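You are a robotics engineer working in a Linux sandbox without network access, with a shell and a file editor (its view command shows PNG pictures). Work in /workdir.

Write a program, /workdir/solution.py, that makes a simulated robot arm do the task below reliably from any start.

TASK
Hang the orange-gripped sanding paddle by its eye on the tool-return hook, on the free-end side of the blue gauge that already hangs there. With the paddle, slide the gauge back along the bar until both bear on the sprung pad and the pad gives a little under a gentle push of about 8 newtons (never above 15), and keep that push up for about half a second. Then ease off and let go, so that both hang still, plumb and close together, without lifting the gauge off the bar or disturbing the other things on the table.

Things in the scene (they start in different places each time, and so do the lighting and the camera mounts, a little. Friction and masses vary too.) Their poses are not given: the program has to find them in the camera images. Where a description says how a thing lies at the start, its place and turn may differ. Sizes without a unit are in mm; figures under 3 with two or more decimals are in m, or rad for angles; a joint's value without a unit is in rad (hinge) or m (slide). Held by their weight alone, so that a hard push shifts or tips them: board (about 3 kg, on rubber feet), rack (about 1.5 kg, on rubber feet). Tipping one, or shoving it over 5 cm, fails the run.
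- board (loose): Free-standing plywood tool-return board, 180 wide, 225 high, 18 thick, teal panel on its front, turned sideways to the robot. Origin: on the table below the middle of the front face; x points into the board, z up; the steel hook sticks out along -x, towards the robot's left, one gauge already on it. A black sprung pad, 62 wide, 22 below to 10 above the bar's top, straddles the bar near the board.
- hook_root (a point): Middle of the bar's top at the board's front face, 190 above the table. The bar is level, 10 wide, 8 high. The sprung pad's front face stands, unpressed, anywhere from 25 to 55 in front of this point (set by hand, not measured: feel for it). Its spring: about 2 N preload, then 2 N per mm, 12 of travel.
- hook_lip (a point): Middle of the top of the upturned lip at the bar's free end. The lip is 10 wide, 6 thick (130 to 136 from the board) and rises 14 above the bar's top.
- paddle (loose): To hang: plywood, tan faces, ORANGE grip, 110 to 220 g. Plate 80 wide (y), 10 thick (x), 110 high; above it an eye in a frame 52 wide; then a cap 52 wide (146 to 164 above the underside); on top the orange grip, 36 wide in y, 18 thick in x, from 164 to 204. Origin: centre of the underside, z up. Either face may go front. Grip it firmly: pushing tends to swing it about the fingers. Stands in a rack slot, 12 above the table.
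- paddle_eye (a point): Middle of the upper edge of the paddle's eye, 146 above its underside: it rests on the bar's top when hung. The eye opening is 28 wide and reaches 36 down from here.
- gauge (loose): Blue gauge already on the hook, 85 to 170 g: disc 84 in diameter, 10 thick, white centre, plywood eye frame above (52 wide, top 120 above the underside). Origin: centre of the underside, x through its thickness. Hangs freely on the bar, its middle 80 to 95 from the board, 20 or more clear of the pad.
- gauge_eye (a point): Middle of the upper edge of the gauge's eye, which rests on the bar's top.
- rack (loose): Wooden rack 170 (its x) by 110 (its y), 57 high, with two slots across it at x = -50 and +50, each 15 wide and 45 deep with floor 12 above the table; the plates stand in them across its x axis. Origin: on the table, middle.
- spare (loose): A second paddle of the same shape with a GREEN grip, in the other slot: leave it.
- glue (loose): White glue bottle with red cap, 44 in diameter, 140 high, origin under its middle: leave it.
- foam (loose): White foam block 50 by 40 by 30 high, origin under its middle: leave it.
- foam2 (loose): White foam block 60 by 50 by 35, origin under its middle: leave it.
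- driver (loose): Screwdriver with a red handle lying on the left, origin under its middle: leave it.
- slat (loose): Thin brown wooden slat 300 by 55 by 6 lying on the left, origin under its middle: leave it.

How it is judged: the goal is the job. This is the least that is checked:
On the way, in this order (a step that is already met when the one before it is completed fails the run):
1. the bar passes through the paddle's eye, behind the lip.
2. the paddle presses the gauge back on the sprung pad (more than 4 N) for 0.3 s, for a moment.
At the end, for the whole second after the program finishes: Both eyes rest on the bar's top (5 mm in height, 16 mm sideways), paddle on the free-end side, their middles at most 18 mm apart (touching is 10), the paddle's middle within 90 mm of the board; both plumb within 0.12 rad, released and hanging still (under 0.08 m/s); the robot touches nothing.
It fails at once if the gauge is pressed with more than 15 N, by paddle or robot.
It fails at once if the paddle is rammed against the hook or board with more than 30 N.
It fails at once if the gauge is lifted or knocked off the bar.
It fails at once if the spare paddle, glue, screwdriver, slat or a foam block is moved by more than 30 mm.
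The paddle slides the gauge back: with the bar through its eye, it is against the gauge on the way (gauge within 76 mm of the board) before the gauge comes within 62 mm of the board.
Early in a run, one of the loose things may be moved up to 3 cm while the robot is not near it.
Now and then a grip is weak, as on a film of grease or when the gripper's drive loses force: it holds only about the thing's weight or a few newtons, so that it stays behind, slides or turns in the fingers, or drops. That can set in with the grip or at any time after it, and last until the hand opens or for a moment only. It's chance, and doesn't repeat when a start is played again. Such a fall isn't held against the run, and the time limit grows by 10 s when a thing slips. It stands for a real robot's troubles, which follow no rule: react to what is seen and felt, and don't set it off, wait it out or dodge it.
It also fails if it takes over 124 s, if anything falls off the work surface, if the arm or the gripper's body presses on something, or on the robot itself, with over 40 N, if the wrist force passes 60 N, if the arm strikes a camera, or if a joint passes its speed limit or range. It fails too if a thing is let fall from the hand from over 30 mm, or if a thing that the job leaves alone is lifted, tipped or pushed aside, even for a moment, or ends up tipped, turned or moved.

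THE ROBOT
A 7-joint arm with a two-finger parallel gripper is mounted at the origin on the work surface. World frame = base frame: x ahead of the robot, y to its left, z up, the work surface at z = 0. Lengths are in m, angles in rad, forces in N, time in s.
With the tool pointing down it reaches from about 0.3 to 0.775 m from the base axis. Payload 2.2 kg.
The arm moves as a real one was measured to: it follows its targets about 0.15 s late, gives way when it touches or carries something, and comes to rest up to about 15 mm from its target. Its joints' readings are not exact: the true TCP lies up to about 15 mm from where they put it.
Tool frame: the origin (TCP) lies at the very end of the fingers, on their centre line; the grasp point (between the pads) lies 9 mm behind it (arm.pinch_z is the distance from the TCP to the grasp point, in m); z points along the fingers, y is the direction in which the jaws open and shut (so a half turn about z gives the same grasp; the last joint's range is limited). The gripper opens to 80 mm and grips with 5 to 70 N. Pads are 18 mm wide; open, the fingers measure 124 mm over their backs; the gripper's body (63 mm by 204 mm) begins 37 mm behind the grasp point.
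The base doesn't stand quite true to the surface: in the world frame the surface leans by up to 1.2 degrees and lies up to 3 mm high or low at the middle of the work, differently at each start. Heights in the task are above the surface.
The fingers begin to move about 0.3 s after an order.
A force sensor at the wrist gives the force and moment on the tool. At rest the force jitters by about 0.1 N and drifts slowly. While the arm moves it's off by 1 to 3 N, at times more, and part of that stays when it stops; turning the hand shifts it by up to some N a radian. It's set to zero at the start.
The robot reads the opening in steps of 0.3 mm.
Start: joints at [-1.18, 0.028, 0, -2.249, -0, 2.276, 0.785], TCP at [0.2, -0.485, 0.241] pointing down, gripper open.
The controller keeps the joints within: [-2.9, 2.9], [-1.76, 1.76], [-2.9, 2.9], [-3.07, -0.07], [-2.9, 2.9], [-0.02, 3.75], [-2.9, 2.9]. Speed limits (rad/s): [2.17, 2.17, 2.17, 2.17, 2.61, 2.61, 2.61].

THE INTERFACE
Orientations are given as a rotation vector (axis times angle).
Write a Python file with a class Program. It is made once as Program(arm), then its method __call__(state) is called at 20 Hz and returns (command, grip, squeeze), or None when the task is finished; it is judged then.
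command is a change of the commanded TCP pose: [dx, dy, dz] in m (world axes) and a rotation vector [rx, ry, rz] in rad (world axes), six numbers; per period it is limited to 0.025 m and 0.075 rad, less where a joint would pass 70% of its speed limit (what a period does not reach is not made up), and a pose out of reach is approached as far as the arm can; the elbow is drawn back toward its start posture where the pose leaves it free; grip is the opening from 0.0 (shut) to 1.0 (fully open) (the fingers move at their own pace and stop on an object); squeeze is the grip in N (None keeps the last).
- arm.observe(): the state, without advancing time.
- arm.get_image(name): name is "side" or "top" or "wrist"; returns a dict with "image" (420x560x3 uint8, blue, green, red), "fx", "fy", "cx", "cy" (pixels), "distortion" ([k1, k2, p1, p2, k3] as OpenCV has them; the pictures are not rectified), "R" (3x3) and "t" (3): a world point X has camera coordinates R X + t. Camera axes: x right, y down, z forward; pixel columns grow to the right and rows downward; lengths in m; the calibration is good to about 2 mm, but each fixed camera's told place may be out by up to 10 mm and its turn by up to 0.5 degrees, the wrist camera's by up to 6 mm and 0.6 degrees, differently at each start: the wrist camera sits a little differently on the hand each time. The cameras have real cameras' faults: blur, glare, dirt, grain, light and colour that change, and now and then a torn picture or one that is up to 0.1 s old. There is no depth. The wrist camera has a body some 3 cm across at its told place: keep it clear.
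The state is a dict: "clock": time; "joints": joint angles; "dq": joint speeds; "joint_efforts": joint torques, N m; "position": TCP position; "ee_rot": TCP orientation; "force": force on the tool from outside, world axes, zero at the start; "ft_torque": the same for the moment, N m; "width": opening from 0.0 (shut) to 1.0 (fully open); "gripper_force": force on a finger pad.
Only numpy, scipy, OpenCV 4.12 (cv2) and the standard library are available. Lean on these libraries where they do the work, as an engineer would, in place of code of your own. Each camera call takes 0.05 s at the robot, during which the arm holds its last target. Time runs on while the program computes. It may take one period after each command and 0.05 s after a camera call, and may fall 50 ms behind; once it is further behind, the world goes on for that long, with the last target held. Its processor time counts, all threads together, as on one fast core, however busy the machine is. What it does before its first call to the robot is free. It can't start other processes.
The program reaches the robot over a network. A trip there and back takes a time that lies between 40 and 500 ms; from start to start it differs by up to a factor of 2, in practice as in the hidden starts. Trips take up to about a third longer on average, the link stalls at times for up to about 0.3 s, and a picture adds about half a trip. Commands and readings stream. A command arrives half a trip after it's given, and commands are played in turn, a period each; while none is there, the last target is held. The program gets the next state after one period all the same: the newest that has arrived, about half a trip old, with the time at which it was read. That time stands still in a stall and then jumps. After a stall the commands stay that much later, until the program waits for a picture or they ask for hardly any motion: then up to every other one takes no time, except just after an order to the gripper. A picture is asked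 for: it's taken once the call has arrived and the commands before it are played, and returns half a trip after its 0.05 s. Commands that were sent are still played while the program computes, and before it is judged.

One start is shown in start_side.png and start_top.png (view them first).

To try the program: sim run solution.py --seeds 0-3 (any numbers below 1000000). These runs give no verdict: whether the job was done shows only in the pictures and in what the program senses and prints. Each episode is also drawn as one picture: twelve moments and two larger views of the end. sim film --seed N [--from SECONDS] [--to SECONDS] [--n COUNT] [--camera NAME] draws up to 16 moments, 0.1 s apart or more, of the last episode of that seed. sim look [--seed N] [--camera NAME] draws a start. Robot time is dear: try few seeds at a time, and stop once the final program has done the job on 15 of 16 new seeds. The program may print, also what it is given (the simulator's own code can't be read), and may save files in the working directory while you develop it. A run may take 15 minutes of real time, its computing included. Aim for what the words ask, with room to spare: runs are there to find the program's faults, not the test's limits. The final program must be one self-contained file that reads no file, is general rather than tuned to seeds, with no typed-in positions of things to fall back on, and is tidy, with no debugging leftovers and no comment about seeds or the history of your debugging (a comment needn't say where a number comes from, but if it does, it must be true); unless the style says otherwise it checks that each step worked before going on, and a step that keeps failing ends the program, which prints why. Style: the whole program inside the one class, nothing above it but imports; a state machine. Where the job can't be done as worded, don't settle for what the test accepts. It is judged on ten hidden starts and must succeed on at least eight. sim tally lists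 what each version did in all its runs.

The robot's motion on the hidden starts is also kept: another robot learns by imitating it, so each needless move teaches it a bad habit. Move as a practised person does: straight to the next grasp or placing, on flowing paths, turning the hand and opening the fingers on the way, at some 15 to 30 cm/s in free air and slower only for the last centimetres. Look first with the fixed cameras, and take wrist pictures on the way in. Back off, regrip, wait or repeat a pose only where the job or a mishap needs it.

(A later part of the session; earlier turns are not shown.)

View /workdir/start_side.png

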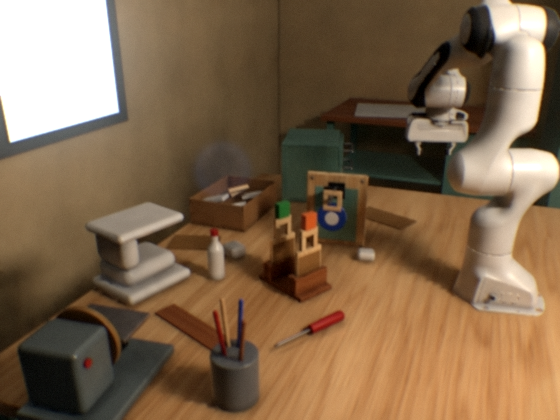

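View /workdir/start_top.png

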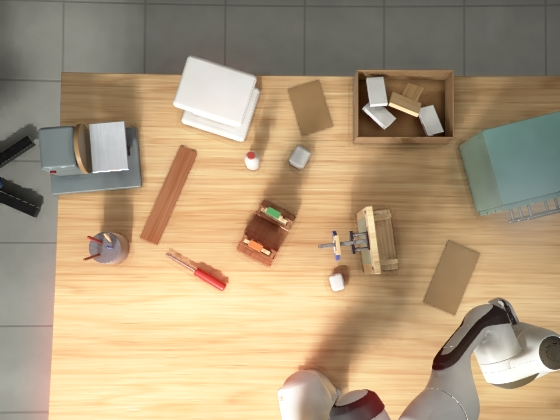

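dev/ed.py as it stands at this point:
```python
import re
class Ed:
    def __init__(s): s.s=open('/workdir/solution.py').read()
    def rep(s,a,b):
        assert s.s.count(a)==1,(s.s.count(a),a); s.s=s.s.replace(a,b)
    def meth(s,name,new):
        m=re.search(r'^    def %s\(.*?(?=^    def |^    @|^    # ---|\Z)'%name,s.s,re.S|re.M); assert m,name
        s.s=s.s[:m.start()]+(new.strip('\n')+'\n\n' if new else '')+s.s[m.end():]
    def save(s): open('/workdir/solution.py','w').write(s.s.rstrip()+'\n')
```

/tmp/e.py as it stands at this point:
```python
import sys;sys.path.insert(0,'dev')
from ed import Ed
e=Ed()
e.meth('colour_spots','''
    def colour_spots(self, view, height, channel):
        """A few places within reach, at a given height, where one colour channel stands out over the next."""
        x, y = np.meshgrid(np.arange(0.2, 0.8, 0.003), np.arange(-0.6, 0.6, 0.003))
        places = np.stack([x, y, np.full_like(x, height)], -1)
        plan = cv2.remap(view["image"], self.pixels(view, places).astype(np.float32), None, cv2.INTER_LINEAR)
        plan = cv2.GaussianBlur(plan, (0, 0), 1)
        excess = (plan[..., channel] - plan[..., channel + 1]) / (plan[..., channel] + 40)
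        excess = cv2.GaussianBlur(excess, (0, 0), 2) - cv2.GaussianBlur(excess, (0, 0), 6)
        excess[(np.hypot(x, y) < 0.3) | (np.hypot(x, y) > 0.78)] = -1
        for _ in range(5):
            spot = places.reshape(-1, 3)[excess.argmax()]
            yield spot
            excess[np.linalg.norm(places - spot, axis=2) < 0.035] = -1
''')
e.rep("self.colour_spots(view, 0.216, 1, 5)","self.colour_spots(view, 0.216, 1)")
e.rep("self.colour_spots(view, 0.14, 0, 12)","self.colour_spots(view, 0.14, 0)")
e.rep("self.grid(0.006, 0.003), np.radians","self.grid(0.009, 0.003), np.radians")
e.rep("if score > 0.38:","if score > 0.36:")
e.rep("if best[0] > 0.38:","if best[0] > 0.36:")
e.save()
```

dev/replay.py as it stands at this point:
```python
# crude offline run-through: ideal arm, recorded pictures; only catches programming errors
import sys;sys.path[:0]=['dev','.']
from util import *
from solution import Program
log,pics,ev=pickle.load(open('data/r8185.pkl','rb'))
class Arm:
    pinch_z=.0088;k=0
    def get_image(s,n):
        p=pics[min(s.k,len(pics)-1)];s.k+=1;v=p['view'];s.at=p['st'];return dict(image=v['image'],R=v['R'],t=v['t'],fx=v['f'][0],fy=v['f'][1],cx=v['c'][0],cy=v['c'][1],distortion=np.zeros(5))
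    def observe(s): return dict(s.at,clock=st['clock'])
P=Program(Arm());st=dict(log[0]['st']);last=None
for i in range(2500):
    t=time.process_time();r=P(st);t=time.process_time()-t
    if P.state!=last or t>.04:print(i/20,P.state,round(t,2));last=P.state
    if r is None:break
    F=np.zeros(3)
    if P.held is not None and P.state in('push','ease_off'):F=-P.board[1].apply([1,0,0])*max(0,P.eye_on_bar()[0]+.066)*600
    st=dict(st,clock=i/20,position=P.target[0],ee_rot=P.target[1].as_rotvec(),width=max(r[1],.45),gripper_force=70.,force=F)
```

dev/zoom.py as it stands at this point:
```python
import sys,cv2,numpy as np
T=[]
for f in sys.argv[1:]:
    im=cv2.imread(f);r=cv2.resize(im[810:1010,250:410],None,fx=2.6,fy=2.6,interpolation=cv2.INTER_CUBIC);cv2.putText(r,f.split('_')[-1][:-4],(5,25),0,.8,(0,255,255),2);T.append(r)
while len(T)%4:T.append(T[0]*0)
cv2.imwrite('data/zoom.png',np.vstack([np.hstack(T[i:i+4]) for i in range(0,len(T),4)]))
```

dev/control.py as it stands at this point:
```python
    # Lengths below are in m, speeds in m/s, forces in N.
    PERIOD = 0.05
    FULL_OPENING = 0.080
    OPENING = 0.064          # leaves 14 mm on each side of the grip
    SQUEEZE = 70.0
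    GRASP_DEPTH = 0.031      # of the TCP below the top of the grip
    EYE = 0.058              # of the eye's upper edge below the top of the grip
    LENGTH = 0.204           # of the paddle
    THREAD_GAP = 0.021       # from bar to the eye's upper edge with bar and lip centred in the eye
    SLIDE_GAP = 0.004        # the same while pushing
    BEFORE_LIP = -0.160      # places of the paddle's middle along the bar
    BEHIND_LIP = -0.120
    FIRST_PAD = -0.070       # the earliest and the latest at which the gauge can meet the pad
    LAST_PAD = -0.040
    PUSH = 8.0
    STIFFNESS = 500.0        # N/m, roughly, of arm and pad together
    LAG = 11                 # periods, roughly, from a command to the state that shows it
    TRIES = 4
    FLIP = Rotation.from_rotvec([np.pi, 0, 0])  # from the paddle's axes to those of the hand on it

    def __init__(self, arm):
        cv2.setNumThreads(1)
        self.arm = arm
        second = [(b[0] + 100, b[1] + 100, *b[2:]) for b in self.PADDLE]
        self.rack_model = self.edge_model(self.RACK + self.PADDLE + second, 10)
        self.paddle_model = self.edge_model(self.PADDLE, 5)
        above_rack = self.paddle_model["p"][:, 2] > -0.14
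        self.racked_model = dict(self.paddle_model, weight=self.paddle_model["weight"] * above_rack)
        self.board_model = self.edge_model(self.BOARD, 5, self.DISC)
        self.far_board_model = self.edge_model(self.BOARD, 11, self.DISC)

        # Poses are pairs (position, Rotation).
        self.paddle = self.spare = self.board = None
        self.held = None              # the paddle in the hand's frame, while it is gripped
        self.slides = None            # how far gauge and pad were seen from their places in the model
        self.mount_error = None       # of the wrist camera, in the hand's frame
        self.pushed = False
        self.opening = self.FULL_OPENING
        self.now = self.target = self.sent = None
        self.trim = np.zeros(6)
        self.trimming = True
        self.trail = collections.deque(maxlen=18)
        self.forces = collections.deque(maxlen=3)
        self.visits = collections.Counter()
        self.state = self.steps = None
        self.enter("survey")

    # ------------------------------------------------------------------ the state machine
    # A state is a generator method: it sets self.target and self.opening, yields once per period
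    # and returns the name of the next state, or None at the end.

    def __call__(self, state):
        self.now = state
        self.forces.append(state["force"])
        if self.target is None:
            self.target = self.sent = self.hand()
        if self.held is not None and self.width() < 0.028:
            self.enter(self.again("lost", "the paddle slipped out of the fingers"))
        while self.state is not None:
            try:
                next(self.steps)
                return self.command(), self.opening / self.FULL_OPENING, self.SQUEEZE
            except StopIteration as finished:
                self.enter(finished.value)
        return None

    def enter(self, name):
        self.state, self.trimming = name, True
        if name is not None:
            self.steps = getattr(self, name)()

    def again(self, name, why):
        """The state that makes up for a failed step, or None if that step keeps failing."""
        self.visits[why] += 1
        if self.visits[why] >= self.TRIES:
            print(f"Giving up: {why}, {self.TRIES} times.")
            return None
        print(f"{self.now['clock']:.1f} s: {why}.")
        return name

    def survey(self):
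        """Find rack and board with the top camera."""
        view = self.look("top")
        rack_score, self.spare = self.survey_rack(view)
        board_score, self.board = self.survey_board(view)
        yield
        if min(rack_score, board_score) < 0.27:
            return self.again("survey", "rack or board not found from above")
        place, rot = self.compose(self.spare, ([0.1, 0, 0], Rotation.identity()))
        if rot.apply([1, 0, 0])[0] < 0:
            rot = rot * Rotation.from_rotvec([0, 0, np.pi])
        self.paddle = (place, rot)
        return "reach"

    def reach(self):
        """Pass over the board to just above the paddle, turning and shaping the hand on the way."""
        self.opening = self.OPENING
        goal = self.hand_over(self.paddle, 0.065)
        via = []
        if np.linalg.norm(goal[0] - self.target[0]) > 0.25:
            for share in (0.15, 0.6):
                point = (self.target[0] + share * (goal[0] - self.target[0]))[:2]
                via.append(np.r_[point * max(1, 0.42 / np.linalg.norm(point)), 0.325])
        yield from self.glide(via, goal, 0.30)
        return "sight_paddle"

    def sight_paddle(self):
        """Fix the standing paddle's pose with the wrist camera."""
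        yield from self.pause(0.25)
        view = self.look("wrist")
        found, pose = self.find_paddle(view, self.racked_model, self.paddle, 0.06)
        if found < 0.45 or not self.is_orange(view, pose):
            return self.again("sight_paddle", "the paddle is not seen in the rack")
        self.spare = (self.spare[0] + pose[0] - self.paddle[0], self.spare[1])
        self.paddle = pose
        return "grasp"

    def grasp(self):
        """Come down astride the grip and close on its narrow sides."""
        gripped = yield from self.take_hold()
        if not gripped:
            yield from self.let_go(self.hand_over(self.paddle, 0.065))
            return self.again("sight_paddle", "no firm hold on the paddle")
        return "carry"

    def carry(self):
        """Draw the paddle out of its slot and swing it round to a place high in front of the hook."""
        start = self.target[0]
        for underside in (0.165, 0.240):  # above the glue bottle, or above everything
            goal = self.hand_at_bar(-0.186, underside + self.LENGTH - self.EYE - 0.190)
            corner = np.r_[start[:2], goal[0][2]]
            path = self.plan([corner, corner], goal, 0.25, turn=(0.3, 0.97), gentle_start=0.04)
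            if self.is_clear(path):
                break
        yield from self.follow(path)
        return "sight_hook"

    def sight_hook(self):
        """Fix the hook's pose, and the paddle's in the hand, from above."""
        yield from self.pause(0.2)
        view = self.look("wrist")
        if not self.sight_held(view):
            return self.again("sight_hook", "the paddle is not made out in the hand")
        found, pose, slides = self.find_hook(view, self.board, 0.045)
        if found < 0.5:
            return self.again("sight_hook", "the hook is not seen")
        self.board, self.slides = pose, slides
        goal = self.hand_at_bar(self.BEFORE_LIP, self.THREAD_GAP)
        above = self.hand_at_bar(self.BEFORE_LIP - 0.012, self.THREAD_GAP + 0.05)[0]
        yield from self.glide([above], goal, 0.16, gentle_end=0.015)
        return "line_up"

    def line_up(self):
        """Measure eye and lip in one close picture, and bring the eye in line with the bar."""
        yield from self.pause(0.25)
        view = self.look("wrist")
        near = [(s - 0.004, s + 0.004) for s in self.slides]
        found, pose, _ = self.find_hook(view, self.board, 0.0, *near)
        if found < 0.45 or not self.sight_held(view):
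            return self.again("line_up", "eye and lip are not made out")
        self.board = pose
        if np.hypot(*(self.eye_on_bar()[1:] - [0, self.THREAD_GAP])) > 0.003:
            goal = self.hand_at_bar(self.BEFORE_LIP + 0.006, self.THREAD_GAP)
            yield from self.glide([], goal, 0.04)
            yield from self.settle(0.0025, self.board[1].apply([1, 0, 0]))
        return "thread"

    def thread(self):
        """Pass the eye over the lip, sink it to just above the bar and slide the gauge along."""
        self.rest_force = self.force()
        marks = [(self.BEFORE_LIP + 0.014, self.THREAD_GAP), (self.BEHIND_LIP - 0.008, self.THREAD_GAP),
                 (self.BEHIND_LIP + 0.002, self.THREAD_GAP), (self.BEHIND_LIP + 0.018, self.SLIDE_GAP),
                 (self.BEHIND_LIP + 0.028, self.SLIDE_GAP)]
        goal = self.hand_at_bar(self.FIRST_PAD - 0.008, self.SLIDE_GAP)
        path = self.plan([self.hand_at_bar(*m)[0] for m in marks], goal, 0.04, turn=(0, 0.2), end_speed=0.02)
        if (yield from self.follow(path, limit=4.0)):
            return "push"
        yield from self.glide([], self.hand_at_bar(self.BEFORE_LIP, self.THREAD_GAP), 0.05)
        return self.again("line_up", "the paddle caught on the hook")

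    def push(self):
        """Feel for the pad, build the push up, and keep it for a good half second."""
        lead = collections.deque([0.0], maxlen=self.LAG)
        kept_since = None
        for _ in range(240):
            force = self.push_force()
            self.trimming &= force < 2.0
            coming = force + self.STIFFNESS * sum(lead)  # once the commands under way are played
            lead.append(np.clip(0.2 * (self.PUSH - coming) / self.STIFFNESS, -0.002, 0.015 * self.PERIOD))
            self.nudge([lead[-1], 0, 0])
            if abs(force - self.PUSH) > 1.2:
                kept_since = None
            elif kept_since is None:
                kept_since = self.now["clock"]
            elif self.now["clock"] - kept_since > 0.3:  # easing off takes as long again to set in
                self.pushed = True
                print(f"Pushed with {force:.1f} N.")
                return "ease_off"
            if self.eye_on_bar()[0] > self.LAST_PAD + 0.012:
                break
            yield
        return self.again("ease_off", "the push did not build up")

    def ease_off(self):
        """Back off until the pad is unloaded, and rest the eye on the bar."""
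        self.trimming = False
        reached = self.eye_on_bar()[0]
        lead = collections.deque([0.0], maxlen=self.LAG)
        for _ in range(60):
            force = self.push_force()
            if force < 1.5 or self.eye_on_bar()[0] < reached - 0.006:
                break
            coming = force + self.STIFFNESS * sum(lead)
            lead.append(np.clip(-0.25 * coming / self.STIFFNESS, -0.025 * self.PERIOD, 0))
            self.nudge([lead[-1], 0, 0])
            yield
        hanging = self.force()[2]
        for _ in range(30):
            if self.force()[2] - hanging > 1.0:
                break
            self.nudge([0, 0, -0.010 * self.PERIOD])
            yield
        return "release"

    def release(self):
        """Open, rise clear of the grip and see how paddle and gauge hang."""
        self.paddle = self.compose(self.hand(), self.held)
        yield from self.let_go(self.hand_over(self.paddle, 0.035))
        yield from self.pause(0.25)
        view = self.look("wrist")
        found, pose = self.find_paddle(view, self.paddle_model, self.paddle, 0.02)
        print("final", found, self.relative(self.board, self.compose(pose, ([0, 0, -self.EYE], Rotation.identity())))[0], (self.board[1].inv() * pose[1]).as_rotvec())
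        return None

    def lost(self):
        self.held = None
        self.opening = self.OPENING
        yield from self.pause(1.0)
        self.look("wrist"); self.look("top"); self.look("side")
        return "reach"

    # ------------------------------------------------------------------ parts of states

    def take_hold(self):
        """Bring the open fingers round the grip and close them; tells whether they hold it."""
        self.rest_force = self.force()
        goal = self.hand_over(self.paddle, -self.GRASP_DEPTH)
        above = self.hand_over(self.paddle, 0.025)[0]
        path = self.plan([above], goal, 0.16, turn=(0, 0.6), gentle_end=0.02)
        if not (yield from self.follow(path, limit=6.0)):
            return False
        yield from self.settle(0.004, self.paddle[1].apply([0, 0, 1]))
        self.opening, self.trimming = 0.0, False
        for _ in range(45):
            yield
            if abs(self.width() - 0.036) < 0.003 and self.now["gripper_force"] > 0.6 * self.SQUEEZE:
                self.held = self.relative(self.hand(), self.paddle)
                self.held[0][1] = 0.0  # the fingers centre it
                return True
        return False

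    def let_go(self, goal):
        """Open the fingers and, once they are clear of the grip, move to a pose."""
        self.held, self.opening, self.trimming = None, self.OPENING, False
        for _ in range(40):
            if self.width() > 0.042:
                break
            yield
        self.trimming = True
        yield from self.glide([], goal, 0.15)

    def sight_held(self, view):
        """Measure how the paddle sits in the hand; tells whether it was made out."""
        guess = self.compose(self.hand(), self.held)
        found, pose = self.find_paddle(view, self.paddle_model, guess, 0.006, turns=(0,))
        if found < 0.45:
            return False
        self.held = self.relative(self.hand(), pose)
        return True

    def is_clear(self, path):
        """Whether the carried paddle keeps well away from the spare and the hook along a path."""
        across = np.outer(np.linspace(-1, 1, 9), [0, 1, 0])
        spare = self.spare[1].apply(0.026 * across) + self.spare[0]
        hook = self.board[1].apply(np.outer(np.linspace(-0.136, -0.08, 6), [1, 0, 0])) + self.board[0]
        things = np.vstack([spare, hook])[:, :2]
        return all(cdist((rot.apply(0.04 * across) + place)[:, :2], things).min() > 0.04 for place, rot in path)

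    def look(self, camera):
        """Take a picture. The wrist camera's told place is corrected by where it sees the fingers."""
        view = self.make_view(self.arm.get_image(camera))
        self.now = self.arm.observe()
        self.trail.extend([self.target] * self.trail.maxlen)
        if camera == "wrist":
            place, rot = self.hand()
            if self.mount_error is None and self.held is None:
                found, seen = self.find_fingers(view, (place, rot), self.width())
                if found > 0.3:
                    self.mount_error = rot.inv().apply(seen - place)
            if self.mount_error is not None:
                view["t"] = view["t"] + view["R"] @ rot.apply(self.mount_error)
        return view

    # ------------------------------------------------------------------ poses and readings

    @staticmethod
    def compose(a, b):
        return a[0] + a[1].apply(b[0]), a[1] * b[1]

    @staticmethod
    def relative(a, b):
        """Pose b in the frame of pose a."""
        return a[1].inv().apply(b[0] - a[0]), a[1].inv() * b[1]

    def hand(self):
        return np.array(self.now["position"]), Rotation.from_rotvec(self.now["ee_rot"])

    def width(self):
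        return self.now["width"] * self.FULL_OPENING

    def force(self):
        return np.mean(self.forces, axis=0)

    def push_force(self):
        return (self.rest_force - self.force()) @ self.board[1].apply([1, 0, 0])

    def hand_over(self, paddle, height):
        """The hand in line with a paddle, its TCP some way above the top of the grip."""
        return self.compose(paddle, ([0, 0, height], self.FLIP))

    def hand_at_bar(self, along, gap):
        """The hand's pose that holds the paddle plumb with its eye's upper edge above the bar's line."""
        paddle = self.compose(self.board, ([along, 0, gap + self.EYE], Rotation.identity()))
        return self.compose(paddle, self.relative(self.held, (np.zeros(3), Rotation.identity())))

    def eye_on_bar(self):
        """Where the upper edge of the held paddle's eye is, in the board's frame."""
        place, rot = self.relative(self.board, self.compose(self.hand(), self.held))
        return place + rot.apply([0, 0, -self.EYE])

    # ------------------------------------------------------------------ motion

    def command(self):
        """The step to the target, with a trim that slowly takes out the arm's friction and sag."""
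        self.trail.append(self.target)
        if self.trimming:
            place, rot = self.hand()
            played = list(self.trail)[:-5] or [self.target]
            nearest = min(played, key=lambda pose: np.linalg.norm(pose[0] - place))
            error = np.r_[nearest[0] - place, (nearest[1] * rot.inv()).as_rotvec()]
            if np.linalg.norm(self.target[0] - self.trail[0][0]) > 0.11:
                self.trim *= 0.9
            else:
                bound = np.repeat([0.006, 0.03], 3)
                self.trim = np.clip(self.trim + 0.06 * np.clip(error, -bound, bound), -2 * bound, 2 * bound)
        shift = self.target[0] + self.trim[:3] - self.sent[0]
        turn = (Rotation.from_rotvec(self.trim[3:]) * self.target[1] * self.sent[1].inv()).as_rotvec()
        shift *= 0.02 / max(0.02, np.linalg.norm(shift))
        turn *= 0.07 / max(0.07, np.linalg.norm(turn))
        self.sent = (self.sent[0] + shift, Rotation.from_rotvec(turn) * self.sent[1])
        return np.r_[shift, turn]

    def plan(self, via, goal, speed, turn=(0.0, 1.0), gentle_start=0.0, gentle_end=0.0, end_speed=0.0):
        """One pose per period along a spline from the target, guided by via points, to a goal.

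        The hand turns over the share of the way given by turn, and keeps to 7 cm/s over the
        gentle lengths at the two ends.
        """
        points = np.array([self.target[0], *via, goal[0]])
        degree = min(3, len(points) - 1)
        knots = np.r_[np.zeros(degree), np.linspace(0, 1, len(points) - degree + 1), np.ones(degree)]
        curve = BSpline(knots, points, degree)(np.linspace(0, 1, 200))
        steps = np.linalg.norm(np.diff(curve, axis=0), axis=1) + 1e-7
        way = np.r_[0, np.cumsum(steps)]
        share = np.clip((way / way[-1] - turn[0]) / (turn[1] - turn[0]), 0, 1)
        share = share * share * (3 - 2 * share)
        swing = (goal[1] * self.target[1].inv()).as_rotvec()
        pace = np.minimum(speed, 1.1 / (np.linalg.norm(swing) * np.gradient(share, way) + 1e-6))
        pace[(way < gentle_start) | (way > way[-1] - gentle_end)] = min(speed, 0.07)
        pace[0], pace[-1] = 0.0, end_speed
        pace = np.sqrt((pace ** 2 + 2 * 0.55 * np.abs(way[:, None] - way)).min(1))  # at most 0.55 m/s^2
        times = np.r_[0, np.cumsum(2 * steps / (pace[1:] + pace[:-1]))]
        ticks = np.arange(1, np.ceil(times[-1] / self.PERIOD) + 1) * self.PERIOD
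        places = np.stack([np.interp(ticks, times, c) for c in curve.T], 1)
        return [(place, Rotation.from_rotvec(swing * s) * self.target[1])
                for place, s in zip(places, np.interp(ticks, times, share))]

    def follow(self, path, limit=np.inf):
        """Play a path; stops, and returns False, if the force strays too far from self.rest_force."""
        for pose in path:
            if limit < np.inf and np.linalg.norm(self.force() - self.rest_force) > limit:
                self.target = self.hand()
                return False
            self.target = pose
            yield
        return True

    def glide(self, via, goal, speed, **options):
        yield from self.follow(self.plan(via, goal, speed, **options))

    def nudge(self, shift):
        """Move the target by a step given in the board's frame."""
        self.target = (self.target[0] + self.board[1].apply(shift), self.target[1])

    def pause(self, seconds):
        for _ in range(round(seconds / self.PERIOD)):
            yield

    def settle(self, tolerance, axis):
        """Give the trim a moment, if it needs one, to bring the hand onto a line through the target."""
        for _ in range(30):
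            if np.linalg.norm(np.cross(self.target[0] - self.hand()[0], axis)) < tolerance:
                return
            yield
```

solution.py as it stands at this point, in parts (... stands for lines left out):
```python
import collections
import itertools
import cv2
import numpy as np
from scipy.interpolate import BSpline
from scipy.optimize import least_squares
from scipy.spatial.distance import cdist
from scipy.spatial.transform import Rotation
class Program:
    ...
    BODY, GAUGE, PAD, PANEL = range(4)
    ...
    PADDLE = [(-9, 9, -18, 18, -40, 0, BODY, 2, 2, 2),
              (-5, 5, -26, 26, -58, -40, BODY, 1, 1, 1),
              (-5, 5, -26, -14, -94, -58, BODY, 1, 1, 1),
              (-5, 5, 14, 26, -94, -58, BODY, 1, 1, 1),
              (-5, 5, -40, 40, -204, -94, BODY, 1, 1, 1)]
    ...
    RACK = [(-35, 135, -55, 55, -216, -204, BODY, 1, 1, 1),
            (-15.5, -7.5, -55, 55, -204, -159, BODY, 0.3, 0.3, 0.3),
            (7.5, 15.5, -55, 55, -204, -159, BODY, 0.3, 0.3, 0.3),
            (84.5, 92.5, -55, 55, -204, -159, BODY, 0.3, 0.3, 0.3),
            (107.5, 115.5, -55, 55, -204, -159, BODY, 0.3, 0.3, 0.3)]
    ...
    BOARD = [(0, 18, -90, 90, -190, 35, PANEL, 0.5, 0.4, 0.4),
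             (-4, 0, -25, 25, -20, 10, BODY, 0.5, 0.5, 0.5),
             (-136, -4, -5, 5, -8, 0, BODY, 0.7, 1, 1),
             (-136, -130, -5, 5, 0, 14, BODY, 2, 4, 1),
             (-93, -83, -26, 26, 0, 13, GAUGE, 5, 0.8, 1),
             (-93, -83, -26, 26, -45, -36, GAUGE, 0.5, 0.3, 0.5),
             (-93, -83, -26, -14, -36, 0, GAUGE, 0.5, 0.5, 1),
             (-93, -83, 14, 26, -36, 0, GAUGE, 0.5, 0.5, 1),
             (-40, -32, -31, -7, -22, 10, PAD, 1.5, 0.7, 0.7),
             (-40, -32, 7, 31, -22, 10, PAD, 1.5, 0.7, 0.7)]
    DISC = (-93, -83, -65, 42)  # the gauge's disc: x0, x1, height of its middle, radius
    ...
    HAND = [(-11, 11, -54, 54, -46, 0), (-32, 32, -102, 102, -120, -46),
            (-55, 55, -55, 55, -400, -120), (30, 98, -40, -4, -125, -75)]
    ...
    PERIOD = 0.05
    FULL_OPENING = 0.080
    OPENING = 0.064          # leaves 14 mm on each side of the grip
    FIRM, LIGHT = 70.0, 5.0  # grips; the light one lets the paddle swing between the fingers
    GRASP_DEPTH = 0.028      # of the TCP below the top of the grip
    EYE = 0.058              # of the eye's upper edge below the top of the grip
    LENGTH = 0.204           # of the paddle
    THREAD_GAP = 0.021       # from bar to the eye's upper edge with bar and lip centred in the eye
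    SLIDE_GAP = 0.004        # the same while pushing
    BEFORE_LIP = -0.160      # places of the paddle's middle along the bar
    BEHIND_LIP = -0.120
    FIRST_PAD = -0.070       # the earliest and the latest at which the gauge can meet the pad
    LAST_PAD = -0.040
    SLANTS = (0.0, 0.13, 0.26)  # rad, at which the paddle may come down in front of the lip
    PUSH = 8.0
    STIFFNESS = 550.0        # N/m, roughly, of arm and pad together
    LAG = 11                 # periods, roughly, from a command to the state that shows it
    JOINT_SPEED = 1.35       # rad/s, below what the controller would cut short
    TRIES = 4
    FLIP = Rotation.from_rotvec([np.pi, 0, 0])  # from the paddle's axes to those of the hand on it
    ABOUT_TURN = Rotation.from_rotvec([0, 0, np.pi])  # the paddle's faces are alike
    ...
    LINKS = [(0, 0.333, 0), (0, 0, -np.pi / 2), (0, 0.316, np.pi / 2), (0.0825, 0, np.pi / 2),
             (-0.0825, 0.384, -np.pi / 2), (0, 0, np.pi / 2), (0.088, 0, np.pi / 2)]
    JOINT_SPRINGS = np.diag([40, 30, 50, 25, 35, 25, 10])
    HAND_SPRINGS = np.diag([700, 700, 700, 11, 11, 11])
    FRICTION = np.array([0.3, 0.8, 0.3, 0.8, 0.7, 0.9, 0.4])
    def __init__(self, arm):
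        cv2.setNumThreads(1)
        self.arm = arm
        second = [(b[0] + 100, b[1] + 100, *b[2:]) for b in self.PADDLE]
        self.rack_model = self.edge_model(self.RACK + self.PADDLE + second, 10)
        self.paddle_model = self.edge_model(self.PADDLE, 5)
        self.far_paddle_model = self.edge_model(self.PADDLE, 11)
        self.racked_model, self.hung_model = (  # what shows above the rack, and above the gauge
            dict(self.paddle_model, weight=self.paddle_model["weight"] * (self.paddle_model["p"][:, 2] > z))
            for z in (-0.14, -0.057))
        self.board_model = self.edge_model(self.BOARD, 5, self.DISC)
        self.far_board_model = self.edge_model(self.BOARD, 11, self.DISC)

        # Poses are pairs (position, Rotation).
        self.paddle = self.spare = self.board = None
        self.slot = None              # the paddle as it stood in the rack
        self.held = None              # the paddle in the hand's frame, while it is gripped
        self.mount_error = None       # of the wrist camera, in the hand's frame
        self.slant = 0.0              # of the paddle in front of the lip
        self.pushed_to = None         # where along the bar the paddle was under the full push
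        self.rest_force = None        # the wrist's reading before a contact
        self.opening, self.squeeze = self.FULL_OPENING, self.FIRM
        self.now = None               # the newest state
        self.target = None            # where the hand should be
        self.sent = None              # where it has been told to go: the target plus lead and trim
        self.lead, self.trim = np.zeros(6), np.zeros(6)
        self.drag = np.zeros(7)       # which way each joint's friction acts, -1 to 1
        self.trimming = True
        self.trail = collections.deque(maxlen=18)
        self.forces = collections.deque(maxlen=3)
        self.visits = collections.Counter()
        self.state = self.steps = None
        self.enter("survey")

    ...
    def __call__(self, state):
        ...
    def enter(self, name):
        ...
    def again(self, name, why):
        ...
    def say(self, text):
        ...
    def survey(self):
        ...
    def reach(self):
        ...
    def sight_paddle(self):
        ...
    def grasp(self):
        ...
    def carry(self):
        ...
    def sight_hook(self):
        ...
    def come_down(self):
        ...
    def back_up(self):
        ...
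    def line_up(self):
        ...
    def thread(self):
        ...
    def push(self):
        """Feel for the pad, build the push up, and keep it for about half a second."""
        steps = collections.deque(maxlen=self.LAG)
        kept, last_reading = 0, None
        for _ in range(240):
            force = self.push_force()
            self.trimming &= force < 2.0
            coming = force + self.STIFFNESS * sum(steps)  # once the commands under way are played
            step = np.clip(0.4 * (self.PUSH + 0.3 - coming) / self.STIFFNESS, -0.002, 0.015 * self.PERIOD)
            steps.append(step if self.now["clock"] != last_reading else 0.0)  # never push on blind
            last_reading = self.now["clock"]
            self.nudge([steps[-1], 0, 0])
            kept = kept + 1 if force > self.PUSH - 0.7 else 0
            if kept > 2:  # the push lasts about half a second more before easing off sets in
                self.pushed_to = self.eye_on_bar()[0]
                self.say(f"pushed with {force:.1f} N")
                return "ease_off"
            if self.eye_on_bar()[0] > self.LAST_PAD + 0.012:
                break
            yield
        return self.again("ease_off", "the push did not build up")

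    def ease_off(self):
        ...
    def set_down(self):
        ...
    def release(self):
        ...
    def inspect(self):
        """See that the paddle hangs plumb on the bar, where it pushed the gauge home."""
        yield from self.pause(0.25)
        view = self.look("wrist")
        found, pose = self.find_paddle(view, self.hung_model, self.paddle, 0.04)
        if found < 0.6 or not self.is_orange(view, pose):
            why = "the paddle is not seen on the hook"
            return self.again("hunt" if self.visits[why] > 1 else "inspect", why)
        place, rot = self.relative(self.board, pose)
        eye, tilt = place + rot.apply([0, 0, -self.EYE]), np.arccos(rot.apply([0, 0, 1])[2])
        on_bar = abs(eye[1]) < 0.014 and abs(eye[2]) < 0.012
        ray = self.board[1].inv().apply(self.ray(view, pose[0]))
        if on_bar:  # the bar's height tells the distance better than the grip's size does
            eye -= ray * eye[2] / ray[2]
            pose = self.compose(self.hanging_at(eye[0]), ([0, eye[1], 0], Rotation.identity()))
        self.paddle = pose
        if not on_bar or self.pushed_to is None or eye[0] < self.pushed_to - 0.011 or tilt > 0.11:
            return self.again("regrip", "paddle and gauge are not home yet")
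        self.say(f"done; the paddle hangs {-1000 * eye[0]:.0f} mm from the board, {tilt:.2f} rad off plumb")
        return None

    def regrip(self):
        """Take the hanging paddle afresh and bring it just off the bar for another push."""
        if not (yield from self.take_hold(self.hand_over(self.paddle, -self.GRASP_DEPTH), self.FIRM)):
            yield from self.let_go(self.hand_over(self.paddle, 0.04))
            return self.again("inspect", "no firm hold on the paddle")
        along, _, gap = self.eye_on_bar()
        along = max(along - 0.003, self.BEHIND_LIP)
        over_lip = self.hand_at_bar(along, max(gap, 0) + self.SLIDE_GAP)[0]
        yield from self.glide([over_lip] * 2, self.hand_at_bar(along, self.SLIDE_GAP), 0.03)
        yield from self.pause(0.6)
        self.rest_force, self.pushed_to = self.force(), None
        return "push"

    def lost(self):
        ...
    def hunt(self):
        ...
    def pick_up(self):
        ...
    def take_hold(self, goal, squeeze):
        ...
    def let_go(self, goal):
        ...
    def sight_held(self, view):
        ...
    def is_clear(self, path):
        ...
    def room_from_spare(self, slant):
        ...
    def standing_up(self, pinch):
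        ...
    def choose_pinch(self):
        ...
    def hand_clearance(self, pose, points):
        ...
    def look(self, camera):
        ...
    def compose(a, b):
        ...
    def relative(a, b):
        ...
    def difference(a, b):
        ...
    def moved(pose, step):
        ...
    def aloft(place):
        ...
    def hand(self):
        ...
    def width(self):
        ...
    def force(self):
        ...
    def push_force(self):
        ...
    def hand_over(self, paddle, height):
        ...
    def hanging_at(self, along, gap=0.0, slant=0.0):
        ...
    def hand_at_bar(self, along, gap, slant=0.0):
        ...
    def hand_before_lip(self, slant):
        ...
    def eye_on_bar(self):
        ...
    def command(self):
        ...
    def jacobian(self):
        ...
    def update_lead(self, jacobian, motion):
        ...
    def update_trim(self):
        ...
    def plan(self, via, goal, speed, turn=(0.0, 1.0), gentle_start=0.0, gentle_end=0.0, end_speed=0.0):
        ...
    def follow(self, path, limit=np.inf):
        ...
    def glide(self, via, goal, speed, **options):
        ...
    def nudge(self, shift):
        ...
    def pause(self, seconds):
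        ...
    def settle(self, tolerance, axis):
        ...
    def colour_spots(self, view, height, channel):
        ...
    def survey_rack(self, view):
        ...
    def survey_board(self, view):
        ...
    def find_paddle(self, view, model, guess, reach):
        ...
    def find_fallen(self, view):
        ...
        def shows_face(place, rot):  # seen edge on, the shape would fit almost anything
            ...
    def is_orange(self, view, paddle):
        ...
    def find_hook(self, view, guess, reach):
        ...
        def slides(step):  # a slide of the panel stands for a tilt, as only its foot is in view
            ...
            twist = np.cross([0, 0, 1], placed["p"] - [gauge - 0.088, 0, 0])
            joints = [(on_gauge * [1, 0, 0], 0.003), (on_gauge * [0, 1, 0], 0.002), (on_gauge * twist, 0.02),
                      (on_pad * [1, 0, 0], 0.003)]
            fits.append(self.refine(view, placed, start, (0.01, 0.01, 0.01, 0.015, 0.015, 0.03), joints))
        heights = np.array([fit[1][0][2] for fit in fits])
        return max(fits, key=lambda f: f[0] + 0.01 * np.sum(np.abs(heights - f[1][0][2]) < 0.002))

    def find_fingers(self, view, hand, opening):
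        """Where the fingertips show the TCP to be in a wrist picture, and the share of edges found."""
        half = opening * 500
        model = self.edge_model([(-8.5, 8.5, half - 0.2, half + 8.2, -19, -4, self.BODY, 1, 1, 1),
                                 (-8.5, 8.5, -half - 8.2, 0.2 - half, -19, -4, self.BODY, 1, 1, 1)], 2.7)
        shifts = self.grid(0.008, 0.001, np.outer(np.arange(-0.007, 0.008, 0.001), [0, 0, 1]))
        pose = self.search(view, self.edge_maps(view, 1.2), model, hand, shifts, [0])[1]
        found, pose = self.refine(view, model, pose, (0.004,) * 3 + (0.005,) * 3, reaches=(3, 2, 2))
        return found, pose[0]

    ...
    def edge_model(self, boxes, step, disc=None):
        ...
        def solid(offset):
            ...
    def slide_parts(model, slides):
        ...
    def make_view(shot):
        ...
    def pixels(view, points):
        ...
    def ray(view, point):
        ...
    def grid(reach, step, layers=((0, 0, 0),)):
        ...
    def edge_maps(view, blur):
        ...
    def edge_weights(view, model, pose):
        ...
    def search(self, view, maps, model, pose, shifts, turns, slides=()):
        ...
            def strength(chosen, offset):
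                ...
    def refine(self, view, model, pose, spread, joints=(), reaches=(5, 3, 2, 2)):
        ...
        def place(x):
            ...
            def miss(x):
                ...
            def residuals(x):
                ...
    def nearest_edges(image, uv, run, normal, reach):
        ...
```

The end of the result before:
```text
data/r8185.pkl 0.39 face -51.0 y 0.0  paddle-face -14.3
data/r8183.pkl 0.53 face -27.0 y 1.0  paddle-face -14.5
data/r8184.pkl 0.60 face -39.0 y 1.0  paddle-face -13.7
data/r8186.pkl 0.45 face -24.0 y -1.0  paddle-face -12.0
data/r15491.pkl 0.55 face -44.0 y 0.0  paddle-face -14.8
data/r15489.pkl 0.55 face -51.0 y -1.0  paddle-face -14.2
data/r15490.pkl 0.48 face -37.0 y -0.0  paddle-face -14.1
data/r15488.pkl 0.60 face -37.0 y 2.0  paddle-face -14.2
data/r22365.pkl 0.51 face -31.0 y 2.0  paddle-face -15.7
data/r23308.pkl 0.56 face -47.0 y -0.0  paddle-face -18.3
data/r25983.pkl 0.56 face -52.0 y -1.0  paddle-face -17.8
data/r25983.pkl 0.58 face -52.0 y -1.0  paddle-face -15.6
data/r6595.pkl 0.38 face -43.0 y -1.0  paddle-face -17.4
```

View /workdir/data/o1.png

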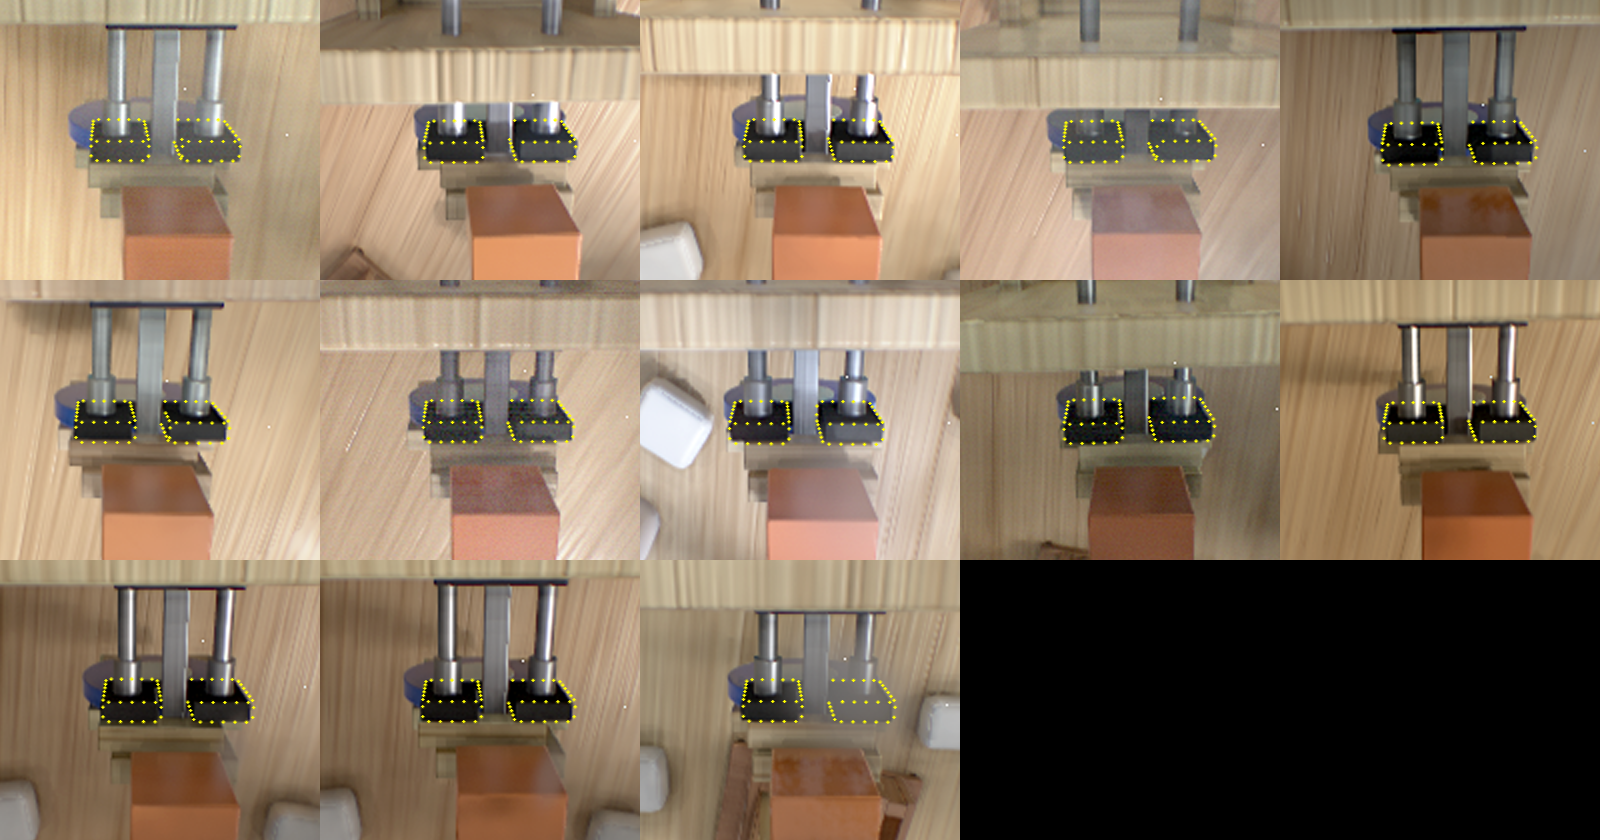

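```bash
cd /workdir && cat > /tmp/e.py <<'E'
import sys;sys.path.insert(0,'dev')
from ed import Ed
e=Ed()
e.rep('''        self.pushed_to = None         # where along the bar the paddle was under the full push
''','''        self.pushed = False           # whether the full push has been felt
''')
e.rep("self.pushed_to = self.eye_on_bar()[0]","self.pushed = True")
e.rep("self.rest_force, self.pushed_to = self.force(), None","self.rest_force, self.pushed = self.force(), False")
e.rep('''        if not on_bar or self.pushed_to is None or eye[0] < self.pushed_to - 0.011 or tilt > 0.11:
''','''        play = self.find_pad(view) - 0.015 - eye[0]  # between pad, gauge and paddle
        if not on_bar or not self.pushed or play > 0.006 or tilt > 0.11:
''')
e.rep('''        self.say(f"done; the paddle hangs {-1000 * eye[0]:.0f} mm from the board, {tilt:.2f} rad off plumb")
''','''        self.say(f"done; the paddle hangs {-1000 * eye[0]:.0f} mm from the board and {tilt:.2f} rad off plumb, "
                 f"with {1000 * max(play, 0):.0f} mm of play to the pad")
''')
e.rep("See that the paddle hangs plumb on the bar, where it pushed the gauge home.","See that the paddle hangs plumb on the bar, with just room for the gauge between it and the pad.")
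e.rep('''    def find_fingers(self''','''    def find_pad(self, view):
        """Where along the bar a wrist picture shows the pad's front face."""
        model = dict(self.board_model, weight=self.board_model["weight"] * (self.board_model["part"] == self.PAD))
        shifts = self.grid(0.02, 0.001)
        shifts = self.board[1].apply(shifts[np.abs(shifts[:, 1]) < 0.005])
        pose = self.search(view, self.edge_maps(view, 1.2), model, self.board, shifts, [0])[1]
        return self.relative(self.board, pose)[0][0] - 0.040

    def find_fingers(self''')
e.save()
E
python3 /tmp/e.py; grep -n pushed_to solution.py; awk 'length>120{print FNR": "length}' solution.py; OMP_NUM_THREADS=1 python3 dev/replay.py | tail -4 && sim run solution.py --seeds 400-405
```

```text
15.05 release 0.0
15.95 inspect 0.0
16.1 s: done; the paddle hangs 67 mm from the board and 0.03 rad off plumb, with 1 mm of play to the pad.
16.2 None 0.08
seed 400: ran (21.65 s, 1.26 s of it while the program computed)
  peaks (forces smoothed over 0.04 s; joint_speed as a share of its limit): {'wrist_N': 7.48, 'joint_speed': 0.4}
  printed:
    16.8 s: pushed with 7.7 N.
    20.2 s: done; the paddle hangs 65 mm from the board and 0.00 rad off plumb, with 1 mm of play to the pad.
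seed 401: ran (23.02 s, 0.72 s of it while the program computed)
  peaks (forces smoothed over 0.04 s; joint_speed as a share of its limit): {'wrist_N': 7.71, 'joint_speed': 0.31}
  printed:
    18.2 s: pushed with 7.6 N.
    21.6 s: done; the paddle hangs 55 mm from the board and 0.01 rad off plumb, with 0 mm of play to the pad.
seed 402: ran (25.3 s, 1.33 s of it while the program computed)
  peaks (forces smoothed over 0.04 s; joint_speed as a share of its limit): {'wrist_N': 7.83, 'joint_speed': 0.35}
  printed:
    19.3 s: pushed with 7.4 N.
    23.7 s: done; the paddle hangs 49 mm from the board and 0.01 rad off plumb, with 0 mm of play to the pad.
seed 403: ran (24.13 s, 0.88 s of it while the program computed)
  peaks (forces smoothed over 0.04 s; joint_speed as a share of its limit): {'wrist_N': 8.26, 'joint_speed': 0.35}
  printed:
    18.7 s: pushed with 7.7 N.
    22.7 s: done; the paddle hangs 37 mm from the board and 0.02 rad off plumb, with 0 mm of play to the pad.
seed 404: ran (24.14 s, 0.79 s of it while the program computed)
  peaks (forces smoothed over 0.04 s; joint_speed as a share of its limit): {'wrist_N': 8.04, 'joint_speed': 0.48}
  printed:
    18.6 s: pushed with 7.7 N.
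    22.7 s: done; the paddle hangs 42 mm from the board and 0.02 rad off plumb, with 1 mm of play to the pad.
seed 405: ran (22.42 s, 0.88 s of it while the program computed)
  peaks (forces smoothed over 0.04 s; joint_speed as a share of its limit): {'wrist_N': 7.92, 'joint_speed': 0.38}
  printed:
    17.6 s: pushed with 7.5 N.
    20.9 s: done; the paddle hangs 42 mm from the board and 0.01 rad off plumb, with 0 mm of play to the pad.
seed 400 drawn, picture: /workdir/pics/film_51_400.png
seed 401 drawn, picture: /workdir/pics/film_51_401.png
seed 402 drawn, picture: /workdir/pics/film_51_402.png
seed 403 drawn, picture: /workdir/pics/film_51_403.png
seed 404 drawn, picture: /workdir/pics/film_51_404.png
seed 405 drawn, picture: /workdir/pics/film_51_405.png
6 run
```

```bash
cd /workdir && sim run solution.py --seeds 406-410 | grep -v drawn
```

```text
seed 406: ran (21.32 s, 1.4 s of it while the program computed)
  peaks (forces smoothed over 0.04 s; joint_speed as a share of its limit): {'wrist_N': 7.93, 'joint_speed': 0.35}
  printed:
    16.4 s: pushed with 7.7 N.
    19.9 s: done; the paddle hangs 59 mm from the board and 0.02 rad off plumb, with 1 mm of play to the pad.
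seed 407: ran (23.98 s, 0.99 s of it while the program computed)
  peaks (forces smoothed over 0.04 s; joint_speed as a share of its limit): {'wrist_N': 8.31, 'joint_speed': 0.4}
  printed:
    18.1 s: pushed with 7.4 N.
    22.5 s: done; the paddle hangs 43 mm from the board and 0.01 rad off plumb, with 0 mm of play to the pad.
seed 408: ran (21.77 s, 1.2 s of it while the program computed)
  peaks (forces smoothed over 0.04 s; joint_speed as a share of its limit): {'wrist_N': 7.96, 'joint_speed': 0.37}
  printed:
    16.7 s: pushed with 7.7 N.
    20.3 s: done; the paddle hangs 66 mm from the board and 0.01 rad off plumb, with 0 mm of play to the pad.
seed 409: ran (21.77 s, 1.36 s of it while the program computed)
  peaks (forces smoothed over 0.04 s; joint_speed as a share of its limit): {'wrist_N': 7.91, 'joint_speed': 0.41}
  printed:
    16.9 s: pushed with 7.7 N.
    20.3 s: done; the paddle hangs 64 mm from the board and 0.03 rad off plumb, with 2 mm of play to the pad.
seed 410: ran (21.98 s, 0.8 s of it while the program computed)
  peaks (forces smoothed over 0.04 s; joint_speed as a share of its limit): {'wrist_N': 7.67, 'joint_speed': 0.28}
  printed:
    17.0 s: pushed with 7.6 N.
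    20.5 s: done; the paddle hangs 62 mm from the board and 0.02 rad off plumb, with 1 mm of play to the pad.
5 run
```

```bash
cd /workdir && sim run solution.py --seeds 411-415 | grep -v drawn; F=$(for s in $(seq 400 415); do ls -t pics/film_*_$s.png | head -1; done); python3 dev/zoom.py $F; python3 -c "
import cv2;a=cv2.imread('data/zoom.png');cv2.imwrite('data/zoom.png',cv2.resize(a,None,fx=.7,fy=.7,interpolation=cv2.INTER_AREA))"; sim tally
```

View /workdir/data/zoom.png

```text
seed 411: ran (23.07 s, 1.0 s of it while the program computed)
  peaks (forces smoothed over 0.04 s; joint_speed as a share of its limit): {'wrist_N': 7.89, 'joint_speed': 0.31}
  printed:
    18.0 s: pushed with 7.5 N.
    21.6 s: done; the paddle hangs 54 mm from the board and 0.02 rad off plumb, with 0 mm of play to the pad.
seed 412: ran (23.43 s, 1.18 s of it while the program computed)
  peaks (forces smoothed over 0.04 s; joint_speed as a share of its limit): {'wrist_N': 8.09, 'joint_speed': 0.37}
  printed:
    18.0 s: pushed with 7.5 N.
    21.9 s: done; the paddle hangs 60 mm from the board and 0.01 rad off plumb, with 0 mm of play to the pad.
seed 413: ran (24.55 s, 1.26 s of it while the program computed)
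  peaks (forces smoothed over 0.04 s; joint_speed as a share of its limit): {'wrist_N': 8.18, 'joint_speed': 0.38}
  printed:
    18.5 s: pushed with 7.6 N.
    23.0 s: done; the paddle hangs 50 mm from the board and 0.02 rad off plumb, with 0 mm of play to the pad.
seed 414: ran (24.62 s, 1.18 s of it while the program computed)
  peaks (forces smoothed over 0.04 s; joint_speed as a share of its limit): {'wrist_N': 7.78, 'joint_speed': 0.38}
  printed:
    18.6 s: pushed with 7.5 N.
    23.1 s: done; the paddle hangs 57 mm from the board and 0.02 rad off plumb, with 1 mm of play to the pad.
seed 415: ran (22.0 s, 1.07 s of it while the program computed)
  peaks (forces smoothed over 0.04 s; joint_speed as a share of its limit): {'wrist_N': 7.81, 'joint_speed': 0.39}
  printed:
    16.7 s: pushed with 7.6 N.
    20.4 s: done; the paddle hangs 63 mm from the board and 0.03 rad off plumb, with 0 mm of play to the pad.
5 run
versions 1-5: 15 runs
version 6, dev/dbg.py: 4 runs, on seeds 12-15; peak wrist force 8 N, highest fall 0 mm, largest shift of a thing to be left alone 0 mm
version 7, dev/dbg.py: 2 runs, on seeds 16-17; peak wrist force 9 N, highest fall 128 mm, largest shift of a thing to be left alone 7 mm
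version 8, dev/dbg.py: 1 runs, on seeds 20; peak wrist force 3 N, highest fall 42 mm, largest shift of a thing to be left alone 0 mm
version 9, dev/dbg.py: 1 runs, on seeds 19; peak wrist force 16 N, highest fall 1 mm, largest shift of a thing to be left alone 0 mm
version 10, dev/dbg.py: 1 runs, on seeds 17; peak wrist force 8 N, highest fall 126 mm, largest shift of a thing to be left alone 11 mm
version 11, dev/dbg.py: 1 runs, on seeds 20; peak wrist force 3 N, highest fall 42 mm, largest shift of a thing to be left alone 3 mm
version 12, dev/dbg.py: 1 runs, on seeds 21; peak wrist force 8 N, highest fall 2 mm, largest shift of a thing to be left alone 0 mm
version 13, solution.py: 4 runs, on seeds 100-103; peak wrist force 9 N, highest fall 0 mm, largest shift of a thing to be left alone 0 mm
version 14, solution.py: 4 runs, on seeds 104-107; peak wrist force 60 N, highest fall 8 mm, largest shift of a thing to be left alone 37 mm
version 15, dev/dbg.py: 1 runs, on seeds 104; peak wrist force 8 N, highest fall 0 mm, largest shift of a thing to be left alone 0 mm
version 16, solution.py: 10 runs, on seeds 300-309; peak wrist force 8 N, highest fall 0 mm, largest shift of a thing to be left alone 0 mm
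version 17, solution.py as it stands: 16 runs, on seeds 400-415; peak wrist force 8 N, highest fall 0 mm, largest shift of a thing to be left alone 0 mm
```

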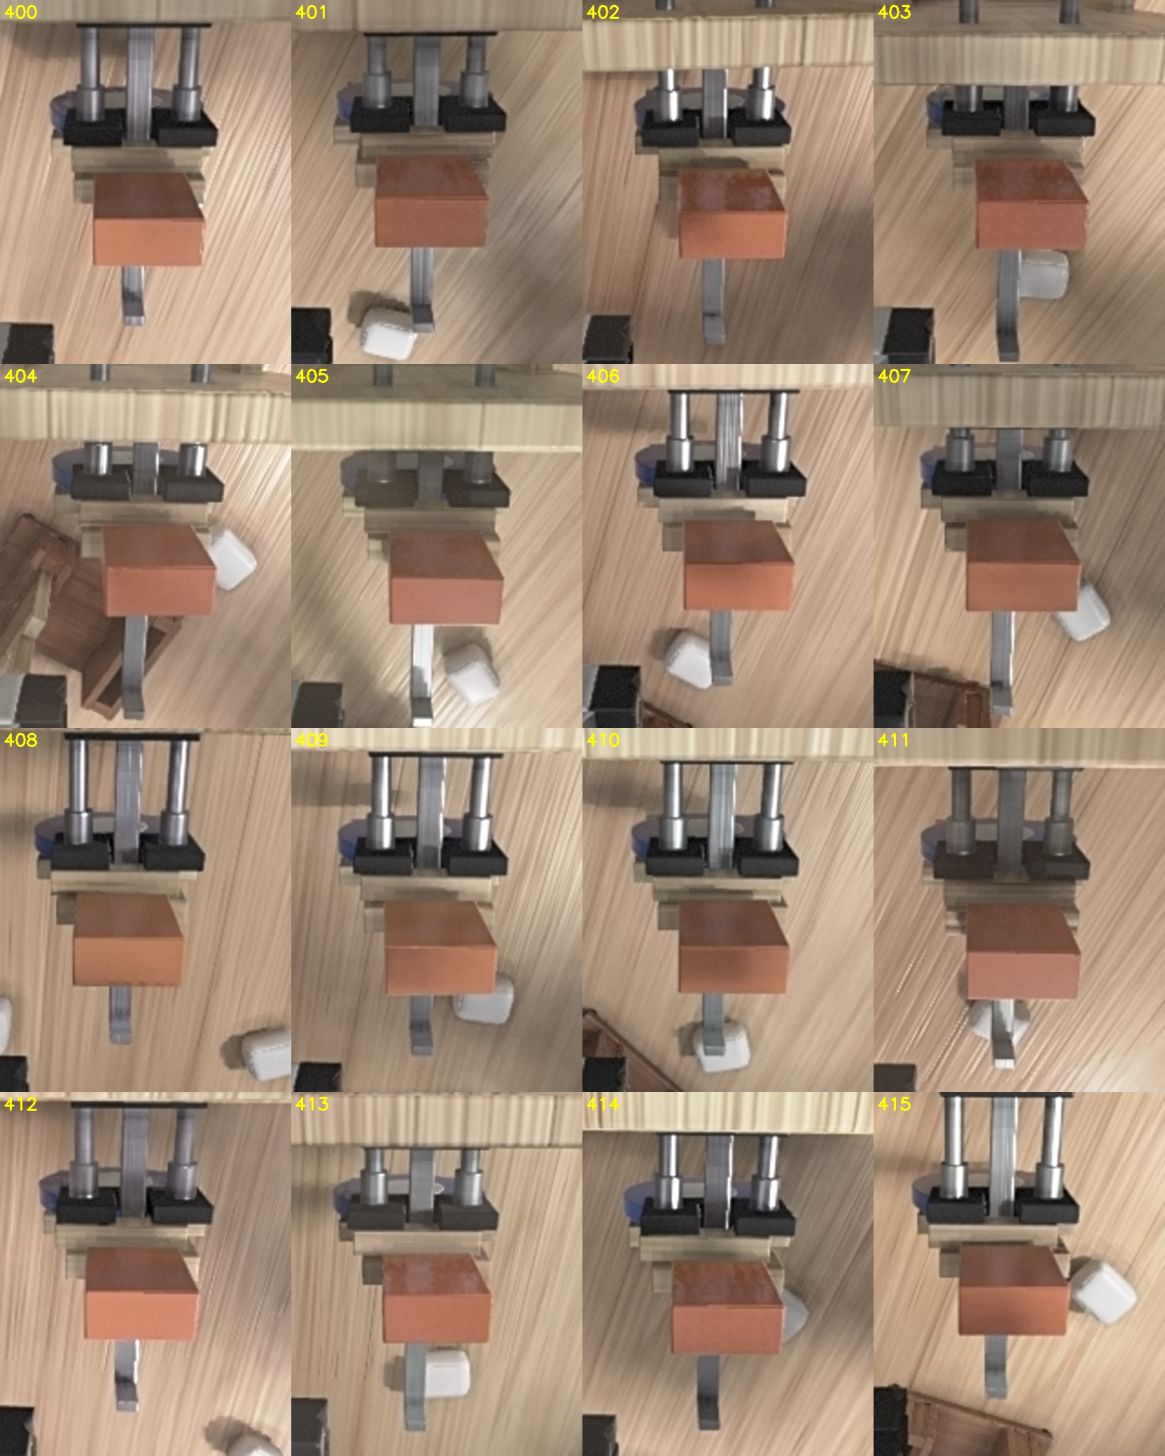

